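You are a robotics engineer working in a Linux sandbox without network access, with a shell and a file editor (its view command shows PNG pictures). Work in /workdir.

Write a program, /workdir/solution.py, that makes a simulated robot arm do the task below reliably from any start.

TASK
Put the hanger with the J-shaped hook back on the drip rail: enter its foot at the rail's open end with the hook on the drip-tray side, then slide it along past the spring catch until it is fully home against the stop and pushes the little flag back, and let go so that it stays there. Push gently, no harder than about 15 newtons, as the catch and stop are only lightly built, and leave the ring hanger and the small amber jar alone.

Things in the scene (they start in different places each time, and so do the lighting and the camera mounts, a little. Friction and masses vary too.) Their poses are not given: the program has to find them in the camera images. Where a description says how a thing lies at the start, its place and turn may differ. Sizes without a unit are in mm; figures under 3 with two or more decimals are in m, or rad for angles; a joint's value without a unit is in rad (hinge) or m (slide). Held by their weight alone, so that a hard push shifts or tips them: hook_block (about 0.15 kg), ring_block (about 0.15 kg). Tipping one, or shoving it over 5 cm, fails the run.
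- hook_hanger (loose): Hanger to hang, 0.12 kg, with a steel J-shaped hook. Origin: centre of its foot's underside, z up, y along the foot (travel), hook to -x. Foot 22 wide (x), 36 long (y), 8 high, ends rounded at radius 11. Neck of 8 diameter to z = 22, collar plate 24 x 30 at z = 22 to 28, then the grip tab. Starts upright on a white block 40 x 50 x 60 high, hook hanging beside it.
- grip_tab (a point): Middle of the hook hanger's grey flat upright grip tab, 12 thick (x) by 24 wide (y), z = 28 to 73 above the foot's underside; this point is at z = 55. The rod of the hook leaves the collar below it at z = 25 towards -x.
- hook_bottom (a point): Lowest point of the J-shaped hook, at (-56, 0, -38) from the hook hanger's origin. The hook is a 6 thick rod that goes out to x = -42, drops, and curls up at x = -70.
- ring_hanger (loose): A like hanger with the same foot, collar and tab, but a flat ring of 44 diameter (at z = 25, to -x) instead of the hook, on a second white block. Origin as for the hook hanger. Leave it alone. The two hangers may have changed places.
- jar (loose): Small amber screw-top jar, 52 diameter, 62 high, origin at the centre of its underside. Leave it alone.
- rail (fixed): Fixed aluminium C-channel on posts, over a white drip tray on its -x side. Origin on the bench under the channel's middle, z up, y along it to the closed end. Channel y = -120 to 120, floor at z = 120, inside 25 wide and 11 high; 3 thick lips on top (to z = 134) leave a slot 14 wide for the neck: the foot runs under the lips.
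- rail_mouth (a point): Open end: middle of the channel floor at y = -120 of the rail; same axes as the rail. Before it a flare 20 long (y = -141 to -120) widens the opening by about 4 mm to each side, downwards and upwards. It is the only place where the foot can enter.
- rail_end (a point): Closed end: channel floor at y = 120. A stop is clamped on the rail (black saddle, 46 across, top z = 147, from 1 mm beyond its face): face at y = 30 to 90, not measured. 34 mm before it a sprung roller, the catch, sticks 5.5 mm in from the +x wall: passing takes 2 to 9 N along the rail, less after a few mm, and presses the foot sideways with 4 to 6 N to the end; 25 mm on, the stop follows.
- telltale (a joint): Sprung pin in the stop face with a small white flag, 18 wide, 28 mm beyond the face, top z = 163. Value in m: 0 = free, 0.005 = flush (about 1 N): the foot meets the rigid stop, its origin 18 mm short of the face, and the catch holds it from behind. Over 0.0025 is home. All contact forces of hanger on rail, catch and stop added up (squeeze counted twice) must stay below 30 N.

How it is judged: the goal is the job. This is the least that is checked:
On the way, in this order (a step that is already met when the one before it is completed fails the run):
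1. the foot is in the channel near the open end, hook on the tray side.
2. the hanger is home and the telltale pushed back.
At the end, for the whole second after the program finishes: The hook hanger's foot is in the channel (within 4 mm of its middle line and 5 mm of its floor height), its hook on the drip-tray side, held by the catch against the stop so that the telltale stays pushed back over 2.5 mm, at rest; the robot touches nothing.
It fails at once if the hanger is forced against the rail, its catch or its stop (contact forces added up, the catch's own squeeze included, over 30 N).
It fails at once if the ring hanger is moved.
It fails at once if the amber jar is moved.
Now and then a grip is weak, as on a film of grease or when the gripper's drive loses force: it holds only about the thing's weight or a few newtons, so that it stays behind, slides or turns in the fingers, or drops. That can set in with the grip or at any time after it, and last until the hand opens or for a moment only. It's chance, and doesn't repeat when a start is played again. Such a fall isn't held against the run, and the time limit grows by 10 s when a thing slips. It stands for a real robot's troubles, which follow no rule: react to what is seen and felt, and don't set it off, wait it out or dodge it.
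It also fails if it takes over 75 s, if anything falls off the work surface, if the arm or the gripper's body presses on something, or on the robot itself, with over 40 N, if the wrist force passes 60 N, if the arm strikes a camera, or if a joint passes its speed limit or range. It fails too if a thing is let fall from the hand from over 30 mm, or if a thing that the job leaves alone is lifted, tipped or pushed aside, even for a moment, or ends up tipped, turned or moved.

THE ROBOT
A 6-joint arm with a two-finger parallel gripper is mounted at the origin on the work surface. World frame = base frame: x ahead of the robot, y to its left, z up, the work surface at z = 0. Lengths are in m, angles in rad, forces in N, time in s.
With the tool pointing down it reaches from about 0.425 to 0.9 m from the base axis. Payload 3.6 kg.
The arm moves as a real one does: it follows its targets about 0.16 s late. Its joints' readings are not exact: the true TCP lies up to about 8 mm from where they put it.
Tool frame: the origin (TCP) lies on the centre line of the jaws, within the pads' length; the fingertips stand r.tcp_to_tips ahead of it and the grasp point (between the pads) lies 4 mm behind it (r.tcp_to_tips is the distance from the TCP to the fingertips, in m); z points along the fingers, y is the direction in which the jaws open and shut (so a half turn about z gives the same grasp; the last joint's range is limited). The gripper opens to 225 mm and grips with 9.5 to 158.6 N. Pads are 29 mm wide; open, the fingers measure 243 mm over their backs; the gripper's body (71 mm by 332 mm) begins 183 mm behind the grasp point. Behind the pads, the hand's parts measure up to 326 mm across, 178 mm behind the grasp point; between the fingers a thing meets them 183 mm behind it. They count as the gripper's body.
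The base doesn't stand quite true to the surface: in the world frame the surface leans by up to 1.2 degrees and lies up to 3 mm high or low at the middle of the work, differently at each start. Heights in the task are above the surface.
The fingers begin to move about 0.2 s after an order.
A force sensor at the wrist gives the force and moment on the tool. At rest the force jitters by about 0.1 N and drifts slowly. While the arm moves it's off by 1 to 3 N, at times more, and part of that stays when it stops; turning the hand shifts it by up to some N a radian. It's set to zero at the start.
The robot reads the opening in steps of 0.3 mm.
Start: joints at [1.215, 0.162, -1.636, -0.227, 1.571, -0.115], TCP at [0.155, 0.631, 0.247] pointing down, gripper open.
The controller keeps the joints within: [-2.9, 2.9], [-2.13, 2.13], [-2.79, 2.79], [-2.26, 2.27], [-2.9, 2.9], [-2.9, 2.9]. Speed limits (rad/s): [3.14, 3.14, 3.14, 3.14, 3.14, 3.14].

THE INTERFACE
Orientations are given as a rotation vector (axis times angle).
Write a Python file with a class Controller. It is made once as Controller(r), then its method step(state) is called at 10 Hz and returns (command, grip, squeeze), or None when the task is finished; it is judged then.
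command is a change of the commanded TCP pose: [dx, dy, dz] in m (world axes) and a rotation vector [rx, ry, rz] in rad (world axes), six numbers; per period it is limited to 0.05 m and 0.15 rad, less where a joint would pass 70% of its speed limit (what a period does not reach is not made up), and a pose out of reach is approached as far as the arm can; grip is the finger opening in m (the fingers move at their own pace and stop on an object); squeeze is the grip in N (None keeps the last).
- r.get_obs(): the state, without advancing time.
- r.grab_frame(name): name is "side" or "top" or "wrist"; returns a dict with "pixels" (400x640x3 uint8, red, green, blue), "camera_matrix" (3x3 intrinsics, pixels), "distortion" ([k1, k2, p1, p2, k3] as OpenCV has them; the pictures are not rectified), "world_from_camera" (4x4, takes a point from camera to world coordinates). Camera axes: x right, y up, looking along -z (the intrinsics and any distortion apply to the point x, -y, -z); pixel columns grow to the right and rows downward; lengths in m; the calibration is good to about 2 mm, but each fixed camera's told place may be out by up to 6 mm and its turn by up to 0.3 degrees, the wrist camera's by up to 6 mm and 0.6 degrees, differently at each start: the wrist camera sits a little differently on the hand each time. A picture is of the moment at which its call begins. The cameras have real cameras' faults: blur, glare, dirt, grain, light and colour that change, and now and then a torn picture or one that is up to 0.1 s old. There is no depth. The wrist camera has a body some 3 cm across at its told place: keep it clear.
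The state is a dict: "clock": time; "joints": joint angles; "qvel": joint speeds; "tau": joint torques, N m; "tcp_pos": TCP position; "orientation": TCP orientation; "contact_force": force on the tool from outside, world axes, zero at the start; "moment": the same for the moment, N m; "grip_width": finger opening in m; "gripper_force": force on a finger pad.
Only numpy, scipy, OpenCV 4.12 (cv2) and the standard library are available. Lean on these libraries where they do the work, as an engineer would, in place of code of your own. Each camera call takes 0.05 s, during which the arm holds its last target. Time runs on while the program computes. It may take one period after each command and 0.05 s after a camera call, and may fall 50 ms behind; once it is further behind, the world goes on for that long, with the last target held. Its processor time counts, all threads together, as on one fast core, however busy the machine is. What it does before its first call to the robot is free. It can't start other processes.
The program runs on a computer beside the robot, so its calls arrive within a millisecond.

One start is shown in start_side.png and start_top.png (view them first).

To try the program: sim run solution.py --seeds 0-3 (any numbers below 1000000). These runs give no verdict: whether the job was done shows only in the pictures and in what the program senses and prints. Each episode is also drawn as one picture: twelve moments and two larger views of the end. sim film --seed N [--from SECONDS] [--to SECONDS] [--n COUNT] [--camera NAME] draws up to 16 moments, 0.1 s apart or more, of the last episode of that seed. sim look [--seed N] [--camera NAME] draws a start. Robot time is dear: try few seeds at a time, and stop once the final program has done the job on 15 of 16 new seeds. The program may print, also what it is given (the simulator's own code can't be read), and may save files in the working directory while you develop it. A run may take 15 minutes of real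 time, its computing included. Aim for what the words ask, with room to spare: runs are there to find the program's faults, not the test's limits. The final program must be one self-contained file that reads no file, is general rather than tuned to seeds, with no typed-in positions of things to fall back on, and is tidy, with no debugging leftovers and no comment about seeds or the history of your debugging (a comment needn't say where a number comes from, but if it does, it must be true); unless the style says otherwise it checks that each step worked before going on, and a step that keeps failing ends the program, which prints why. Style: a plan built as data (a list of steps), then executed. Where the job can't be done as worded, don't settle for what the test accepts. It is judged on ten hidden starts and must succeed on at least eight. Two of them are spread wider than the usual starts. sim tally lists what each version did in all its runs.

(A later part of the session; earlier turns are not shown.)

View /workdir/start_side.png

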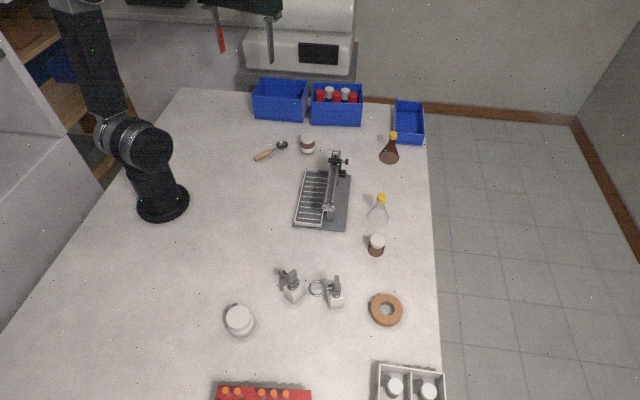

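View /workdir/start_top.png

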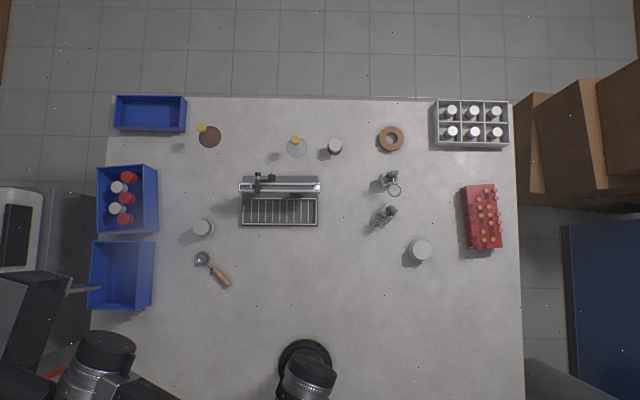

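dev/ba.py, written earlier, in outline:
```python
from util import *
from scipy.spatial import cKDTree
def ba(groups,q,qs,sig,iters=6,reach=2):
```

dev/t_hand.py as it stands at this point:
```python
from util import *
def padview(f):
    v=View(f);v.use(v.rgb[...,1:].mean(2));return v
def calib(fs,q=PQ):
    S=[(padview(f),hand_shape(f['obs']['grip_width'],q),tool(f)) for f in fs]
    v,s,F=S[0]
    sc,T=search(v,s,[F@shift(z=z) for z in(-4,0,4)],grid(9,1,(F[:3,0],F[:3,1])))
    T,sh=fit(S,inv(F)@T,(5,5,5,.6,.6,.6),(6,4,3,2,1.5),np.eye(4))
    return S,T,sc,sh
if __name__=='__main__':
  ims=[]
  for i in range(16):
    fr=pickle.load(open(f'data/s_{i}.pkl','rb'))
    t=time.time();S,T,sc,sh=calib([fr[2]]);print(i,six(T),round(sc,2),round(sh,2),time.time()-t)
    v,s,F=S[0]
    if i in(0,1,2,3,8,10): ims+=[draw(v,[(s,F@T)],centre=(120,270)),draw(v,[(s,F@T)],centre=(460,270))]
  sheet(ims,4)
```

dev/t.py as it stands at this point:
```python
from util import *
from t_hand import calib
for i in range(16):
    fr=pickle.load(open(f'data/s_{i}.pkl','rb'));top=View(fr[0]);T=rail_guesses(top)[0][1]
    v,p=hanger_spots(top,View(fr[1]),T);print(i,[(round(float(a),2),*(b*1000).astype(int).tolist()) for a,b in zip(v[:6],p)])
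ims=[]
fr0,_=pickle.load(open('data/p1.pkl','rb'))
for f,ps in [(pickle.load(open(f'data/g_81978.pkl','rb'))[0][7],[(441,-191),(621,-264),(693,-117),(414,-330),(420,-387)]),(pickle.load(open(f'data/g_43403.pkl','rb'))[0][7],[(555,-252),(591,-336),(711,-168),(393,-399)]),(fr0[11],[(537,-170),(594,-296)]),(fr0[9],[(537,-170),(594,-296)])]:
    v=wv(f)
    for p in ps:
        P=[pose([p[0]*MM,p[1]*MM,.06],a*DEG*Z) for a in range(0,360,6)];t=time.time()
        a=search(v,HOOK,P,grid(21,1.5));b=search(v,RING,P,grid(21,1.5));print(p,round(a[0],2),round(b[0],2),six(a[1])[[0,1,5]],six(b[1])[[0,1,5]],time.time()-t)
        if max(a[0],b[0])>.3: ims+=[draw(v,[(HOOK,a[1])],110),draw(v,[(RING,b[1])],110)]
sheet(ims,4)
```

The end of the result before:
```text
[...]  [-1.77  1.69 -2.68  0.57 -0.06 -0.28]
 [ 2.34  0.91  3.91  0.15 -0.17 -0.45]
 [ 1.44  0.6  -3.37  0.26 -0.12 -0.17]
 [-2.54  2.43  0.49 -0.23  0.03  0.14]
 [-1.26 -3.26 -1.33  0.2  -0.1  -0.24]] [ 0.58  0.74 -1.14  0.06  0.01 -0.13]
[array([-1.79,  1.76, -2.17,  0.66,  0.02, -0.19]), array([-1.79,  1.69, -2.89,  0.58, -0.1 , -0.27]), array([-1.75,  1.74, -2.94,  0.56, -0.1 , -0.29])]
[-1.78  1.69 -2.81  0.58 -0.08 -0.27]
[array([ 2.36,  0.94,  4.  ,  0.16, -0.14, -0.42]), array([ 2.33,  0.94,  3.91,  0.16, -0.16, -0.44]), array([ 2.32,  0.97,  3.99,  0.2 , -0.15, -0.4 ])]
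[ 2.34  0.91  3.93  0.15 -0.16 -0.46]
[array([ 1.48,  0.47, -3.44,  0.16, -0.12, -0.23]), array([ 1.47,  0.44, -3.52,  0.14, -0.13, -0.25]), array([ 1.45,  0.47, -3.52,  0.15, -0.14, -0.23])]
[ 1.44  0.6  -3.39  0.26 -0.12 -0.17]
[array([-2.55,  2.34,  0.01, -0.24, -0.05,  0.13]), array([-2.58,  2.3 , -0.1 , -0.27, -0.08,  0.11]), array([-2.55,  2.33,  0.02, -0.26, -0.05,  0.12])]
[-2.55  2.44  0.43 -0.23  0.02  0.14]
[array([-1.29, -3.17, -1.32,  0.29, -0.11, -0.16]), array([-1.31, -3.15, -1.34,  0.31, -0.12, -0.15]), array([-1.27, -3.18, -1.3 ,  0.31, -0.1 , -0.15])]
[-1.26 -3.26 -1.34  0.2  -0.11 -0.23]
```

```bash
cd /workdir; sed -i 's/^PQ=.*/PQ=(13.4,-95.4,0.01,2.4,14.5,6.6, 12.7,-94.6,0.01,2.4,14.6,5.4, 34.5,-194.9)/' dev/vis.py
cat >> dev/util.py <<'E'
def mv(f,M):
    v=wv(f);F=v.tool;v.camera=F@inv(M)@inv(F)@v.camera;return v
I4=np.eye(4)
E
cat > dev/ba_rail.py <<'E'
from ba import *
from t_hand import calib
import glob
G=[];VV=[]
for n in sorted(glob.glob('data/g_*')):
    fr,_=pickle.load(open(n,'rb'));M=calib([fr[i] for i in (1,3,6,7,8)])[1]
    top=View(fr[0]);rail=rail_guesses(top)[0][1];vs=[mv(f,M) for f in fr[2:7]];VV.append(vs)
    sc,T=search(vs[0],RAIL,[rail@shift(z=z)@pose(rotvec=a*DEG*Z) for a in (-3,-1.5,0,1.5,3) for z in(-8,0,8)],grid(24,1.5))
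    for v in vs:
        T,q=fit([(v,RAIL,I4)],T,(10,10,10,1.5,1.5,3));G.append([T,[(v,rail_shape,I4)],T]);print(six(T),q)
q=ba(G,RQ,[1,2,3,3,3,3,3,3,2,3,1,3,2,2,1],(10,10,10,2,2,2),4)
for g in G: print(six(g[0]))
G2=[[G[5*i][0],[(v,rail_shape,I4) for v in vs],G[5*i][0]] for i,vs in enumerate(VV)]
q2=ba(G2,q,[1,2,3,3,3,3,3,3,2,3,1,3,2,2,1],(10,10,10,2,2,2),3)
for g in G2: print(six(g[0]))
sheet([draw(G[i][1][0][0],[(rail_shape(q),G[i][0])],190,3,h=280) for i in (0,1,4,7,8,14)],3)
E
OMP_NUM_THREADS=1 python3 dev/ba_rail.py
```

View /workdir/pics/m.png

```text
[502.78 170.87  -4.46   0.83  -1.4    3.04] 0.7889125799573561
[501.89 170.74  -5.57   1.07  -1.15   3.22] 0.7817371937639198
[504.83 170.46  -1.76   1.7   -1.73   2.74] 0.821917808219178
[503.46 170.52  -1.73   1.36  -1.6    2.97] 0.8865435356200527
[504.71 170.24  -0.83   0.79  -1.68   3.01] 0.7875354107648725
[541.84 122.23   0.     0.     0.   -13.  ] 0.7479166666666667
[540.95 122.    -0.41   0.16   0.   -13.4 ] 0.7331887201735358
[544.25 120.85   1.92   1.17  -0.73 -13.72] 0.8397932816537468
[542.69 120.99   1.14   1.44  -0.58 -13.75] 0.819672131147541
[543.28 120.84   1.67   1.08  -0.66 -13.66] 0.8838526912181303
[607.28  64.76   2.6   -0.12  -0.   -14.  ] 0.8103448275862069
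[605.88  64.84   1.81  -0.29   0.29 -14.06] 0.8737864077669902
[609.51  64.06   4.92   0.13  -0.19 -14.1 ] 0.8559782608695652
[607.81  64.55   4.04  -0.23   0.01 -14.02] 0.9168900804289544
[608.32  64.28   3.96  -0.4    0.02 -14.03] 0.6801152737752162
[471.07 170.31   1.36   0.61   0.51  15.92] 0.8456521739130435
[469.81 170.2    0.5    0.78   0.85  15.9 ] 0.8123620309050773
[472.49 170.32   1.77   1.01   0.36  15.74] 0.7804232804232805
[471.77 170.23   3.53   1.1    0.47  15.7 ] 0.895
[472.1  169.92   1.64   0.21   0.25  16.03] 0.8328981723237598
0 [   6.94   15.44   58.02  134.88    7.25 -112.79  126.41   29.2     4.29  -99.01   24.75   14.45    4.48  115.27    8.21] 0.428
1 [   6.91   15.43   58.37  134.4     7.19 -112.72  126.25   28.61    4.41  -98.85   24.73   14.84    4.6   115.24    8.1 ] 0.13
2 [   6.9    15.42   58.43  134.17    7.12 -112.63  126.19   28.53    4.41  -98.84   24.72   14.8     4.6   115.31    8.09] 0.113
3 [   6.9    15.42   58.48  134.19    7.04 -112.8   126.23   28.69    4.62  -98.92   24.74   14.74    4.61  115.37    8.09] 0.113
sd [0.02 0.04 0.28 0.26 0.76 0.14 0.2  0.7  0.05 0.18 0.04 0.78 0.03 0.85 0.1 ]
[502.54 170.41  -4.33   0.56  -1.28   3.08]
[501.66 170.21  -5.81   0.39  -1.03   3.09]
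[503.71 170.15  -3.38   0.7   -1.48   3.1 ]
[502.3  170.17  -5.43   0.33  -1.21   3.18]
[503.67 169.99  -4.01   0.37  -1.31   3.09]
[541.5  121.35  -1.26   0.82  -0.1  -13.63]
[540.61 121.44  -2.16   0.82   0.05 -13.64]
[542.6  120.81  -0.4    1.01  -0.32 -13.66]
[541.54 121.22  -1.56   1.04  -0.1  -13.65]
[542.18 120.97  -0.75   1.18  -0.23 -13.69]
[606.55  64.81   1.    -0.03   0.33 -14.03]
[605.64  64.79  -0.66  -0.08   0.54 -14.08]
[607.71  64.25   1.85  -0.01   0.22 -14.04]
[606.52  64.65   0.45  -0.19   0.43 -13.97]
[607.15  64.06   0.99  -0.38   0.44 -14.06]
[470.36 169.76  -0.34   0.29   0.75  15.91]
[469.68 169.84  -1.37   0.34   0.97  15.9 ]
[471.5  169.43   0.29   0.52   0.61  15.89]
[470.41 169.65  -0.51   0.66   0.84  15.87]
[471.5  169.26   0.51   0.33   0.59  15.95]
0 [   6.97   15.45   59.27  135.11    5.27 -113.11  126.9    26.87    4.57  -98.94   24.78   15.27    4.63  116.16    8.13] 0.286
1 [   6.97   15.46   59.64  135.46    4.63 -113.    127.02   26.5     4.55  -98.96   24.8    15.26    4.63  116.07    8.12] 0.194
2 [   6.97   15.47   59.95  135.51    4.69 -112.83  127.01   26.54    4.69  -98.96   24.8    15.17    4.63  116.01    8.11] 0.184
sd [0.02 0.03 0.33 0.14 0.41 0.28 0.05 0.32 0.04 0.05 0.01 0.23 0.03 0.68 0.11]
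[501.56 170.04  -6.54   0.47  -0.89   3.17]
[540.46 121.3   -3.38   0.94   0.3  -13.6 ]
[605.44  64.7   -1.5    0.     0.8  -13.98]
[469.55 169.15  -2.44   0.43   1.17  15.92]
```

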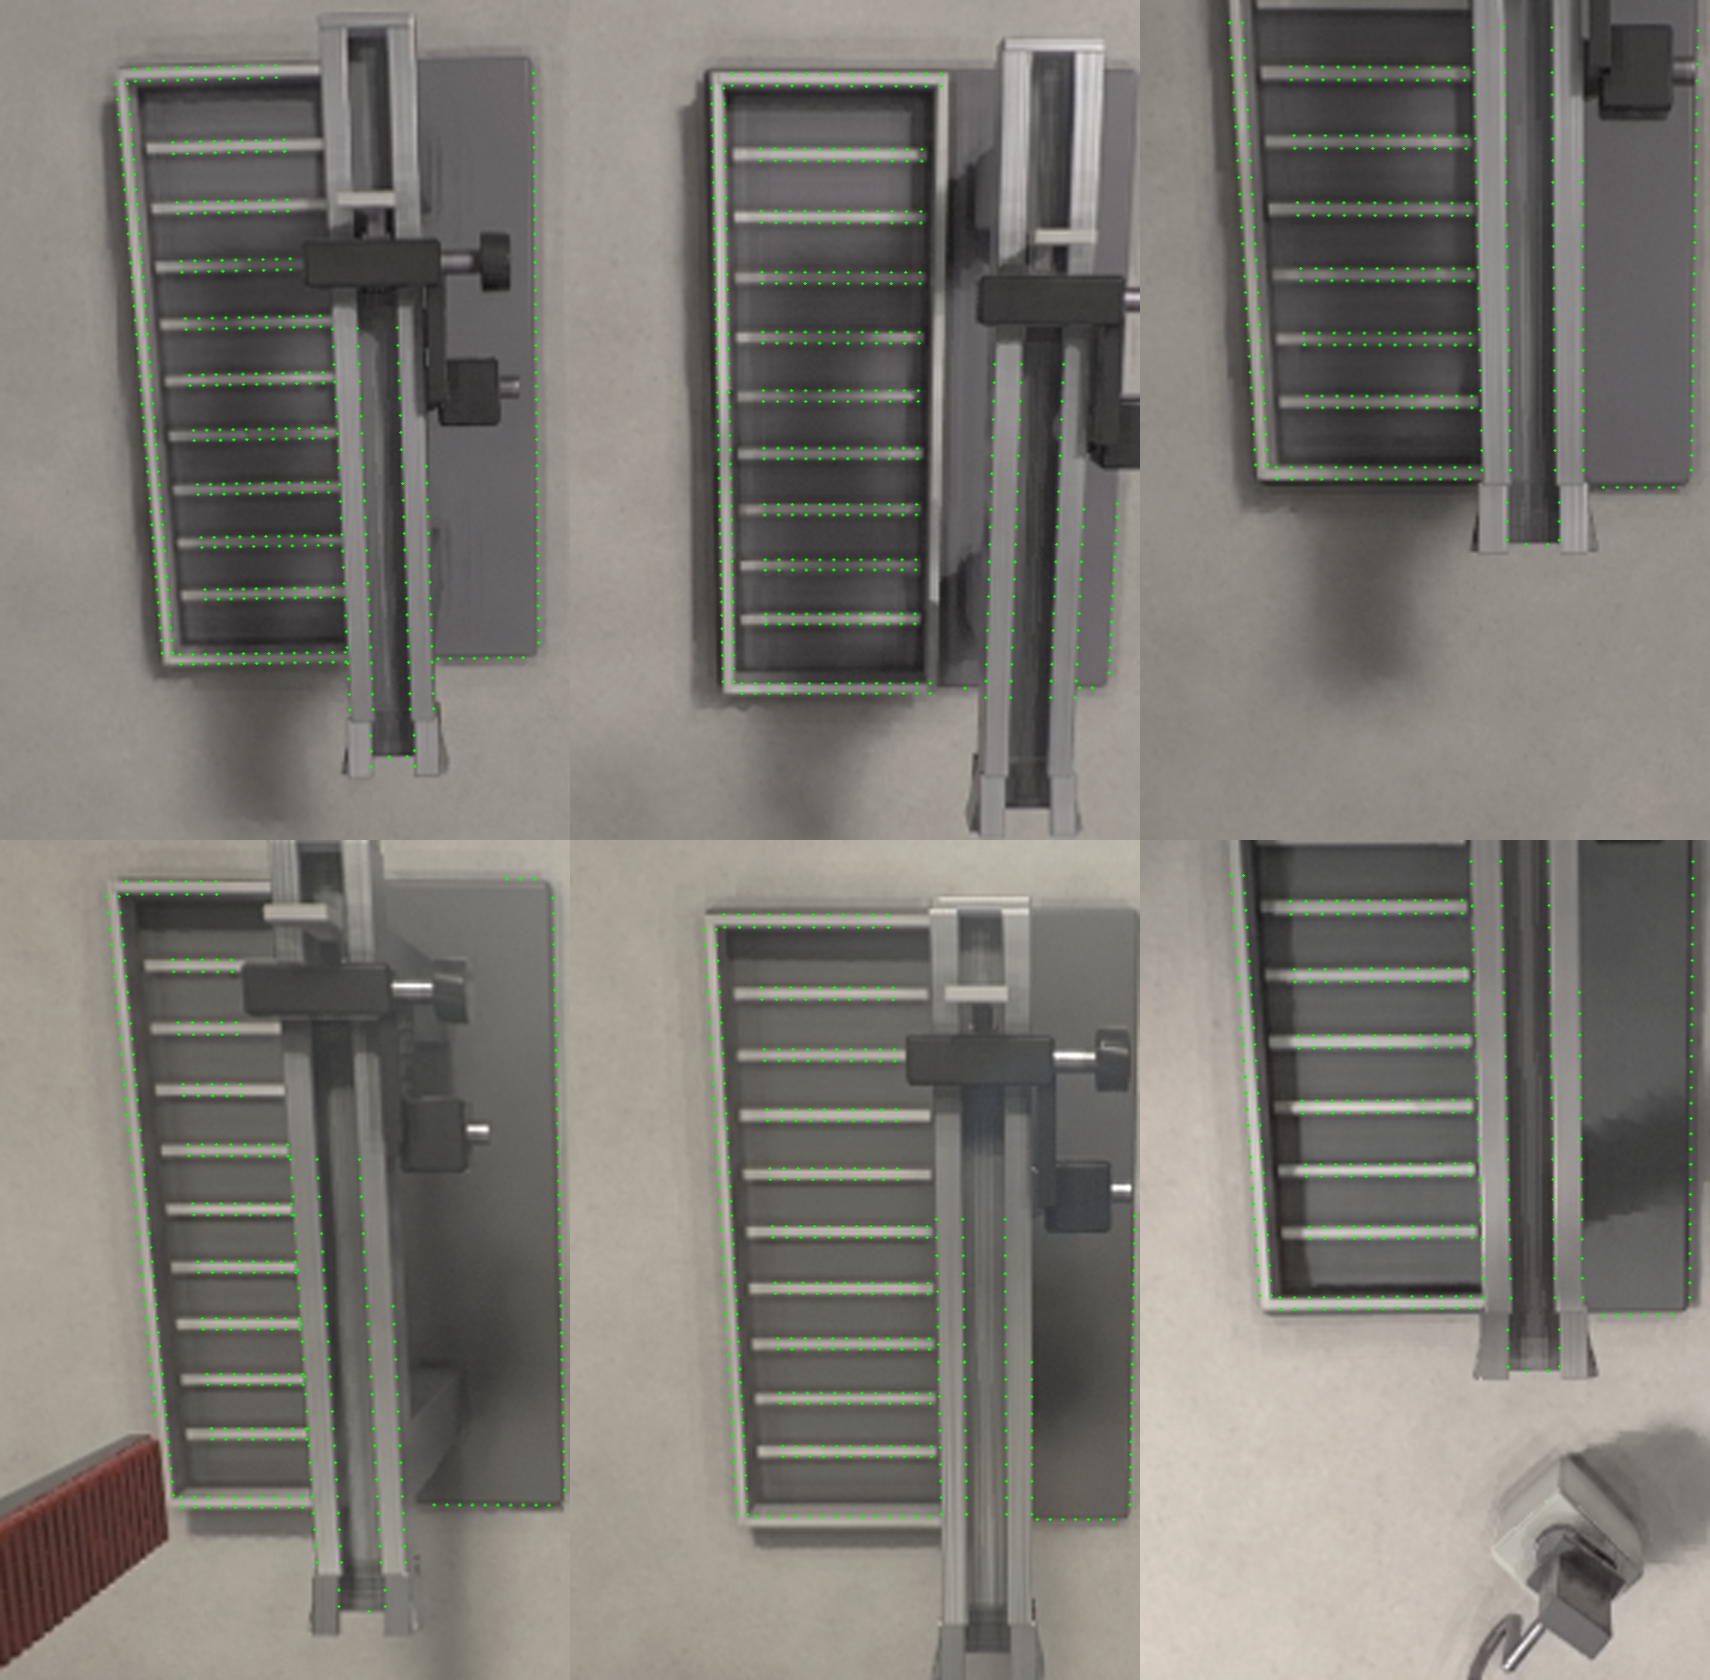

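```bash
cd /workdir; sed -i 's/^RQ=.*/RQ=(7,15.5,60,135.3,5,-112.9,127,26.3,4.6,-99.1,24.8,15.2,4.6,116,8.1)/' dev/vis.py
cat >> dev/vis.py <<'E'
SQ=(1,17,23,28,4.5,163)
def stop_shape(q=SQ):
    s = Shape(spacing=2)
    s.dark_box((-q[2], q[0], 134), (q[2], q[1], 147))
    s.bright_strip(np.array([-9,q[3],q[5]]),np.array([9,q[3],q[5]]),q[4])
    return s
E
cat > dev/ba_rail2.py <<'E'
from ba import *
from t_hand import calib
import glob
G=[];VV=[]
for n in sorted(glob.glob('data/g_*')):
    fr,_=pickle.load(open(n,'rb'));M=calib([fr[i] for i in (1,3,6,7,8)])[1]
    top=View(fr[0]);rail=rail_guesses(top)[0][1];vs=[mv(f,M) for f in fr[2:7]];VV.append(vs)
    sc,T=search(vs[0],RAIL,[rail@shift(z=z)@pose(rotvec=a*DEG*Z) for a in (-3,-1.5,0,1.5,3) for z in(-8,0,8)],grid(24,1.5))
    T,q=fit([(v,RAIL,I4) for v in vs],T,(10,10,10,1.5,1.5,3));G.append([T,[(v,rail_shape,I4) for v in vs],T])
q=ba(G,RQ,[1,2,3,3,3,3,3,3,2,3,1,3,2,2,1],(10,10,10,2,2,2),5)
G2=[];ims=[]
for g,vs in zip(G,VV):
    T=g[0];print(six(T))
    for v in vs:
        U,sh=fit([(v,rail_shape(q),I4)],T,(10,10,10,1.5,1.5,3),(2,1.5));print('   ',six(shift(0,120,-120)@inv(T)@U@shift(0,-120,120)),round(sh,2))
    sc,S=search(vs[3],stop_shape(),[T@shift(y=60)],grid(36,.5,(T[:3,1],)));print('stop',sc,six(inv(T)@S))
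    G2.append([S,[(v,stop_shape,I4) for v in vs[:4]],S])
q=ba(G2,SQ,[.01,3,1,3,2,.01],(1,5,1,.01,.01,.01),4)
for g,h in zip(G,G2): print(six(inv(g[0])@h[0]));ims+=[draw(h[1][i][0],[(stop_shape(q),h[0])],100) for i in (0,3)]
fr,_=pickle.load(open('data/p1.pkl','rb'));M=calib([fr[i] for i in (2,3,4,9,10,14)])[1]
vs=[mv(fr[i],M) for i in (8,9,10,11,12,13,14)]
sc,T=search(vs[2],HOOK,[pose([.54,-.17,.06],a*DEG*Z) for a in range(-10,10,2)],grid(15,1))
for i in range(2): T,sh=fit([(v,HOOK,I4) for v in vs],T,(10,10,10,2,2,10));print(six(T),sh)
G=[[T,[(v,lambda q:hanger_shape('hook',q),I4)],T] for v in vs]
q=ba(G,(-42,25,-21,14,-7,3,-52,22),[1,1,4,2,4,1,1,1],(2,2,2,.3,.3,.3),6,3)
for g in G: print(six(g[0]))
ims+=[draw(g[1][0][0],[(hanger_shape('hook',q),g[0])],100) for g in G]
sheet(ims,4)
E
OMP_NUM_THREADS=1 python3 dev/ba_rail2.py
```

View /workdir/pics/m.png

```text
0 [   6.96   15.51   60.08  135.55    4.71 -112.79  126.99   26.48    4.68  -99.04   24.8    15.13    4.63  116.51    8.09] 0.264
1 [   6.96   15.5    60.17  135.63    4.45 -112.68  127.     26.44    4.72  -98.99   24.8    15.06    4.63  116.57    8.11] 0.202
2 [   6.95   15.48   60.24  135.64    4.42 -112.61  127.02   26.36    4.74  -98.97   24.8    15.03    4.63  116.48    8.12] 0.193
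3 [   6.95   15.47   60.26  135.65    4.44 -112.58  127.01   26.35    4.74  -98.97   24.8    15.02    4.63  116.45    8.13] 0.19
4 [   6.96   15.47   60.28  135.63    4.51 -112.55  127.01   26.36    4.74  -98.96   24.8    15.02    4.63  116.45    8.12] 0.187
sd [0.02 0.03 0.33 0.14 0.41 0.29 0.05 0.33 0.06 0.05 0.01 0.23 0.03 0.67 0.1 ]
[501.23 170.01  -6.6    0.44  -0.74   3.17]
    [-0.18  0.22  0.29 -0.04  0.02 -0.03] 0.95
    [-0.11  0.12 -0.34 -0.1   0.02 -0.07] 0.99
    [-0.01 -0.34  0.27  0.08 -0.04 -0.04] 0.99
    [-0.1   0.1  -0.48 -0.16  0.09  0.01] 1.0
    [ 0.84  0.28  0.26 -0.15  0.01 -0.03] 0.98
stop 0.42226195 [ 0.  34.5  0.   0.  -0.   0. ]
[540.09 121.38  -3.47   0.92   0.46 -13.59]
    [-0.12  0.02  0.09  0.03  0.04 -0.02] 0.96
    [-0.25  0.12 -0.15 -0.1   0.09 -0.03] 0.98
    [-0.02 -0.37  0.11  0.1  -0.06 -0.04] 0.96
    [-0.03  0.03 -0.28 -0.12  0.04 -0.02] 1.0
    [ 0.27 -0.39 -0.14  0.28 -0.11 -0.03] 1.0
stop 0.4434302 [-0.  64.5 -0.   0.   0.  -0. ]
[605.12  64.79  -1.51   0.02   0.95 -13.98]
    [-0.  0.  0. -0. -0. -0.] 0.93
    [-0. -0. -0.  0. -0. -0.] 0.98
    [ 0.  0.  0. -0. -0.  0.] 0.98
    [ 0. -0. -0.  0.  0.  0.] 1.0
    [ 0.  0. -0.  0.  0.  0.] 0.94
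stop 0.49401286 [ 0. 65.  0.  0. -0. -0.]
[469.16 169.03  -2.53   0.39   1.34  15.94]
    [-0.1   0.53  0.51 -0.21  0.02 -0.01] 0.98
    [ 0.03  0.66 -0.13 -0.19  0.09 -0.04] 1.0
    [-0.13 -0.56  0.31  0.07 -0.05 -0.05] 0.95
    [-0.18 -0.53 -0.48  0.19  0.05 -0.08] 0.97
    [ 0.34 -0.2   0.19  0.02 -0.11  0.05] 0.99
stop 0.38606218 [-0. 47. -0. -0. -0.  0.]
0 [  1.    17.03  22.77  28.33   4.66 163.  ] 0.806
1 [  1.    16.94  22.65  28.3    4.58 163.  ] 0.544
2 [  1.    16.85  22.59  28.21   4.53 163.  ] 0.483
3 [  1.    16.73  22.56  28.1    4.49 163.  ] 0.461
sd [0.   0.07 0.05 0.06 0.07 0.  ]
[ 0.18 34.82  0.33  0.    0.   -0.  ]
[ 0.15 64.92  0.75 -0.    0.    0.  ]
[ 0.74 65.74 -0.15  0.    0.   -0.  ]
[ 0.22 47.99  0.71 -0.    0.   -0.  ]
[ 539.5  -165.84   60.86    0.28    0.24    2.35] 0.5394605394605395
[ 539.4  -165.8    61.02    0.33    0.16    2.43] 0.5384615384615384
0 [-41.84  24.92 -20.19  13.8   -7.     2.98 -52.    22.  ] 0.776
1 [-41.76  24.88 -19.98  13.81  -7.     2.98 -52.    22.  ] 0.509
2 [-41.72  24.87 -19.84  13.83  -7.     2.98 -52.    22.  ] 0.434
3 [-41.69  24.84 -19.78  13.84  -7.     2.98 -52.    22.  ] 0.411
4 [-41.68  24.83 -19.76  13.84  -7.     2.98 -52.    22.  ] 0.403
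5 [-41.66  24.84 -19.7   13.84  -7.     2.98 -52.    22.  ] 0.395
sd [0.13 0.3  0.51 0.09 2.   0.04 0.5  0.5 ]
[ 538.28 -164.7    60.23    0.33    0.19    2.36]
[ 539.59 -165.52   60.75    0.39    0.15    2.41]
[ 539.51 -165.96   60.46    0.34    0.16    2.4 ]
[ 538.54 -166.46   59.69    0.37    0.21    2.49]
[ 541.03 -165.49   60.07    0.43    0.19    2.42]
[ 538.89 -165.71   59.56    0.36    0.18    2.45]
[ 539.53 -165.56   60.8     0.34    0.16    2.42]
```

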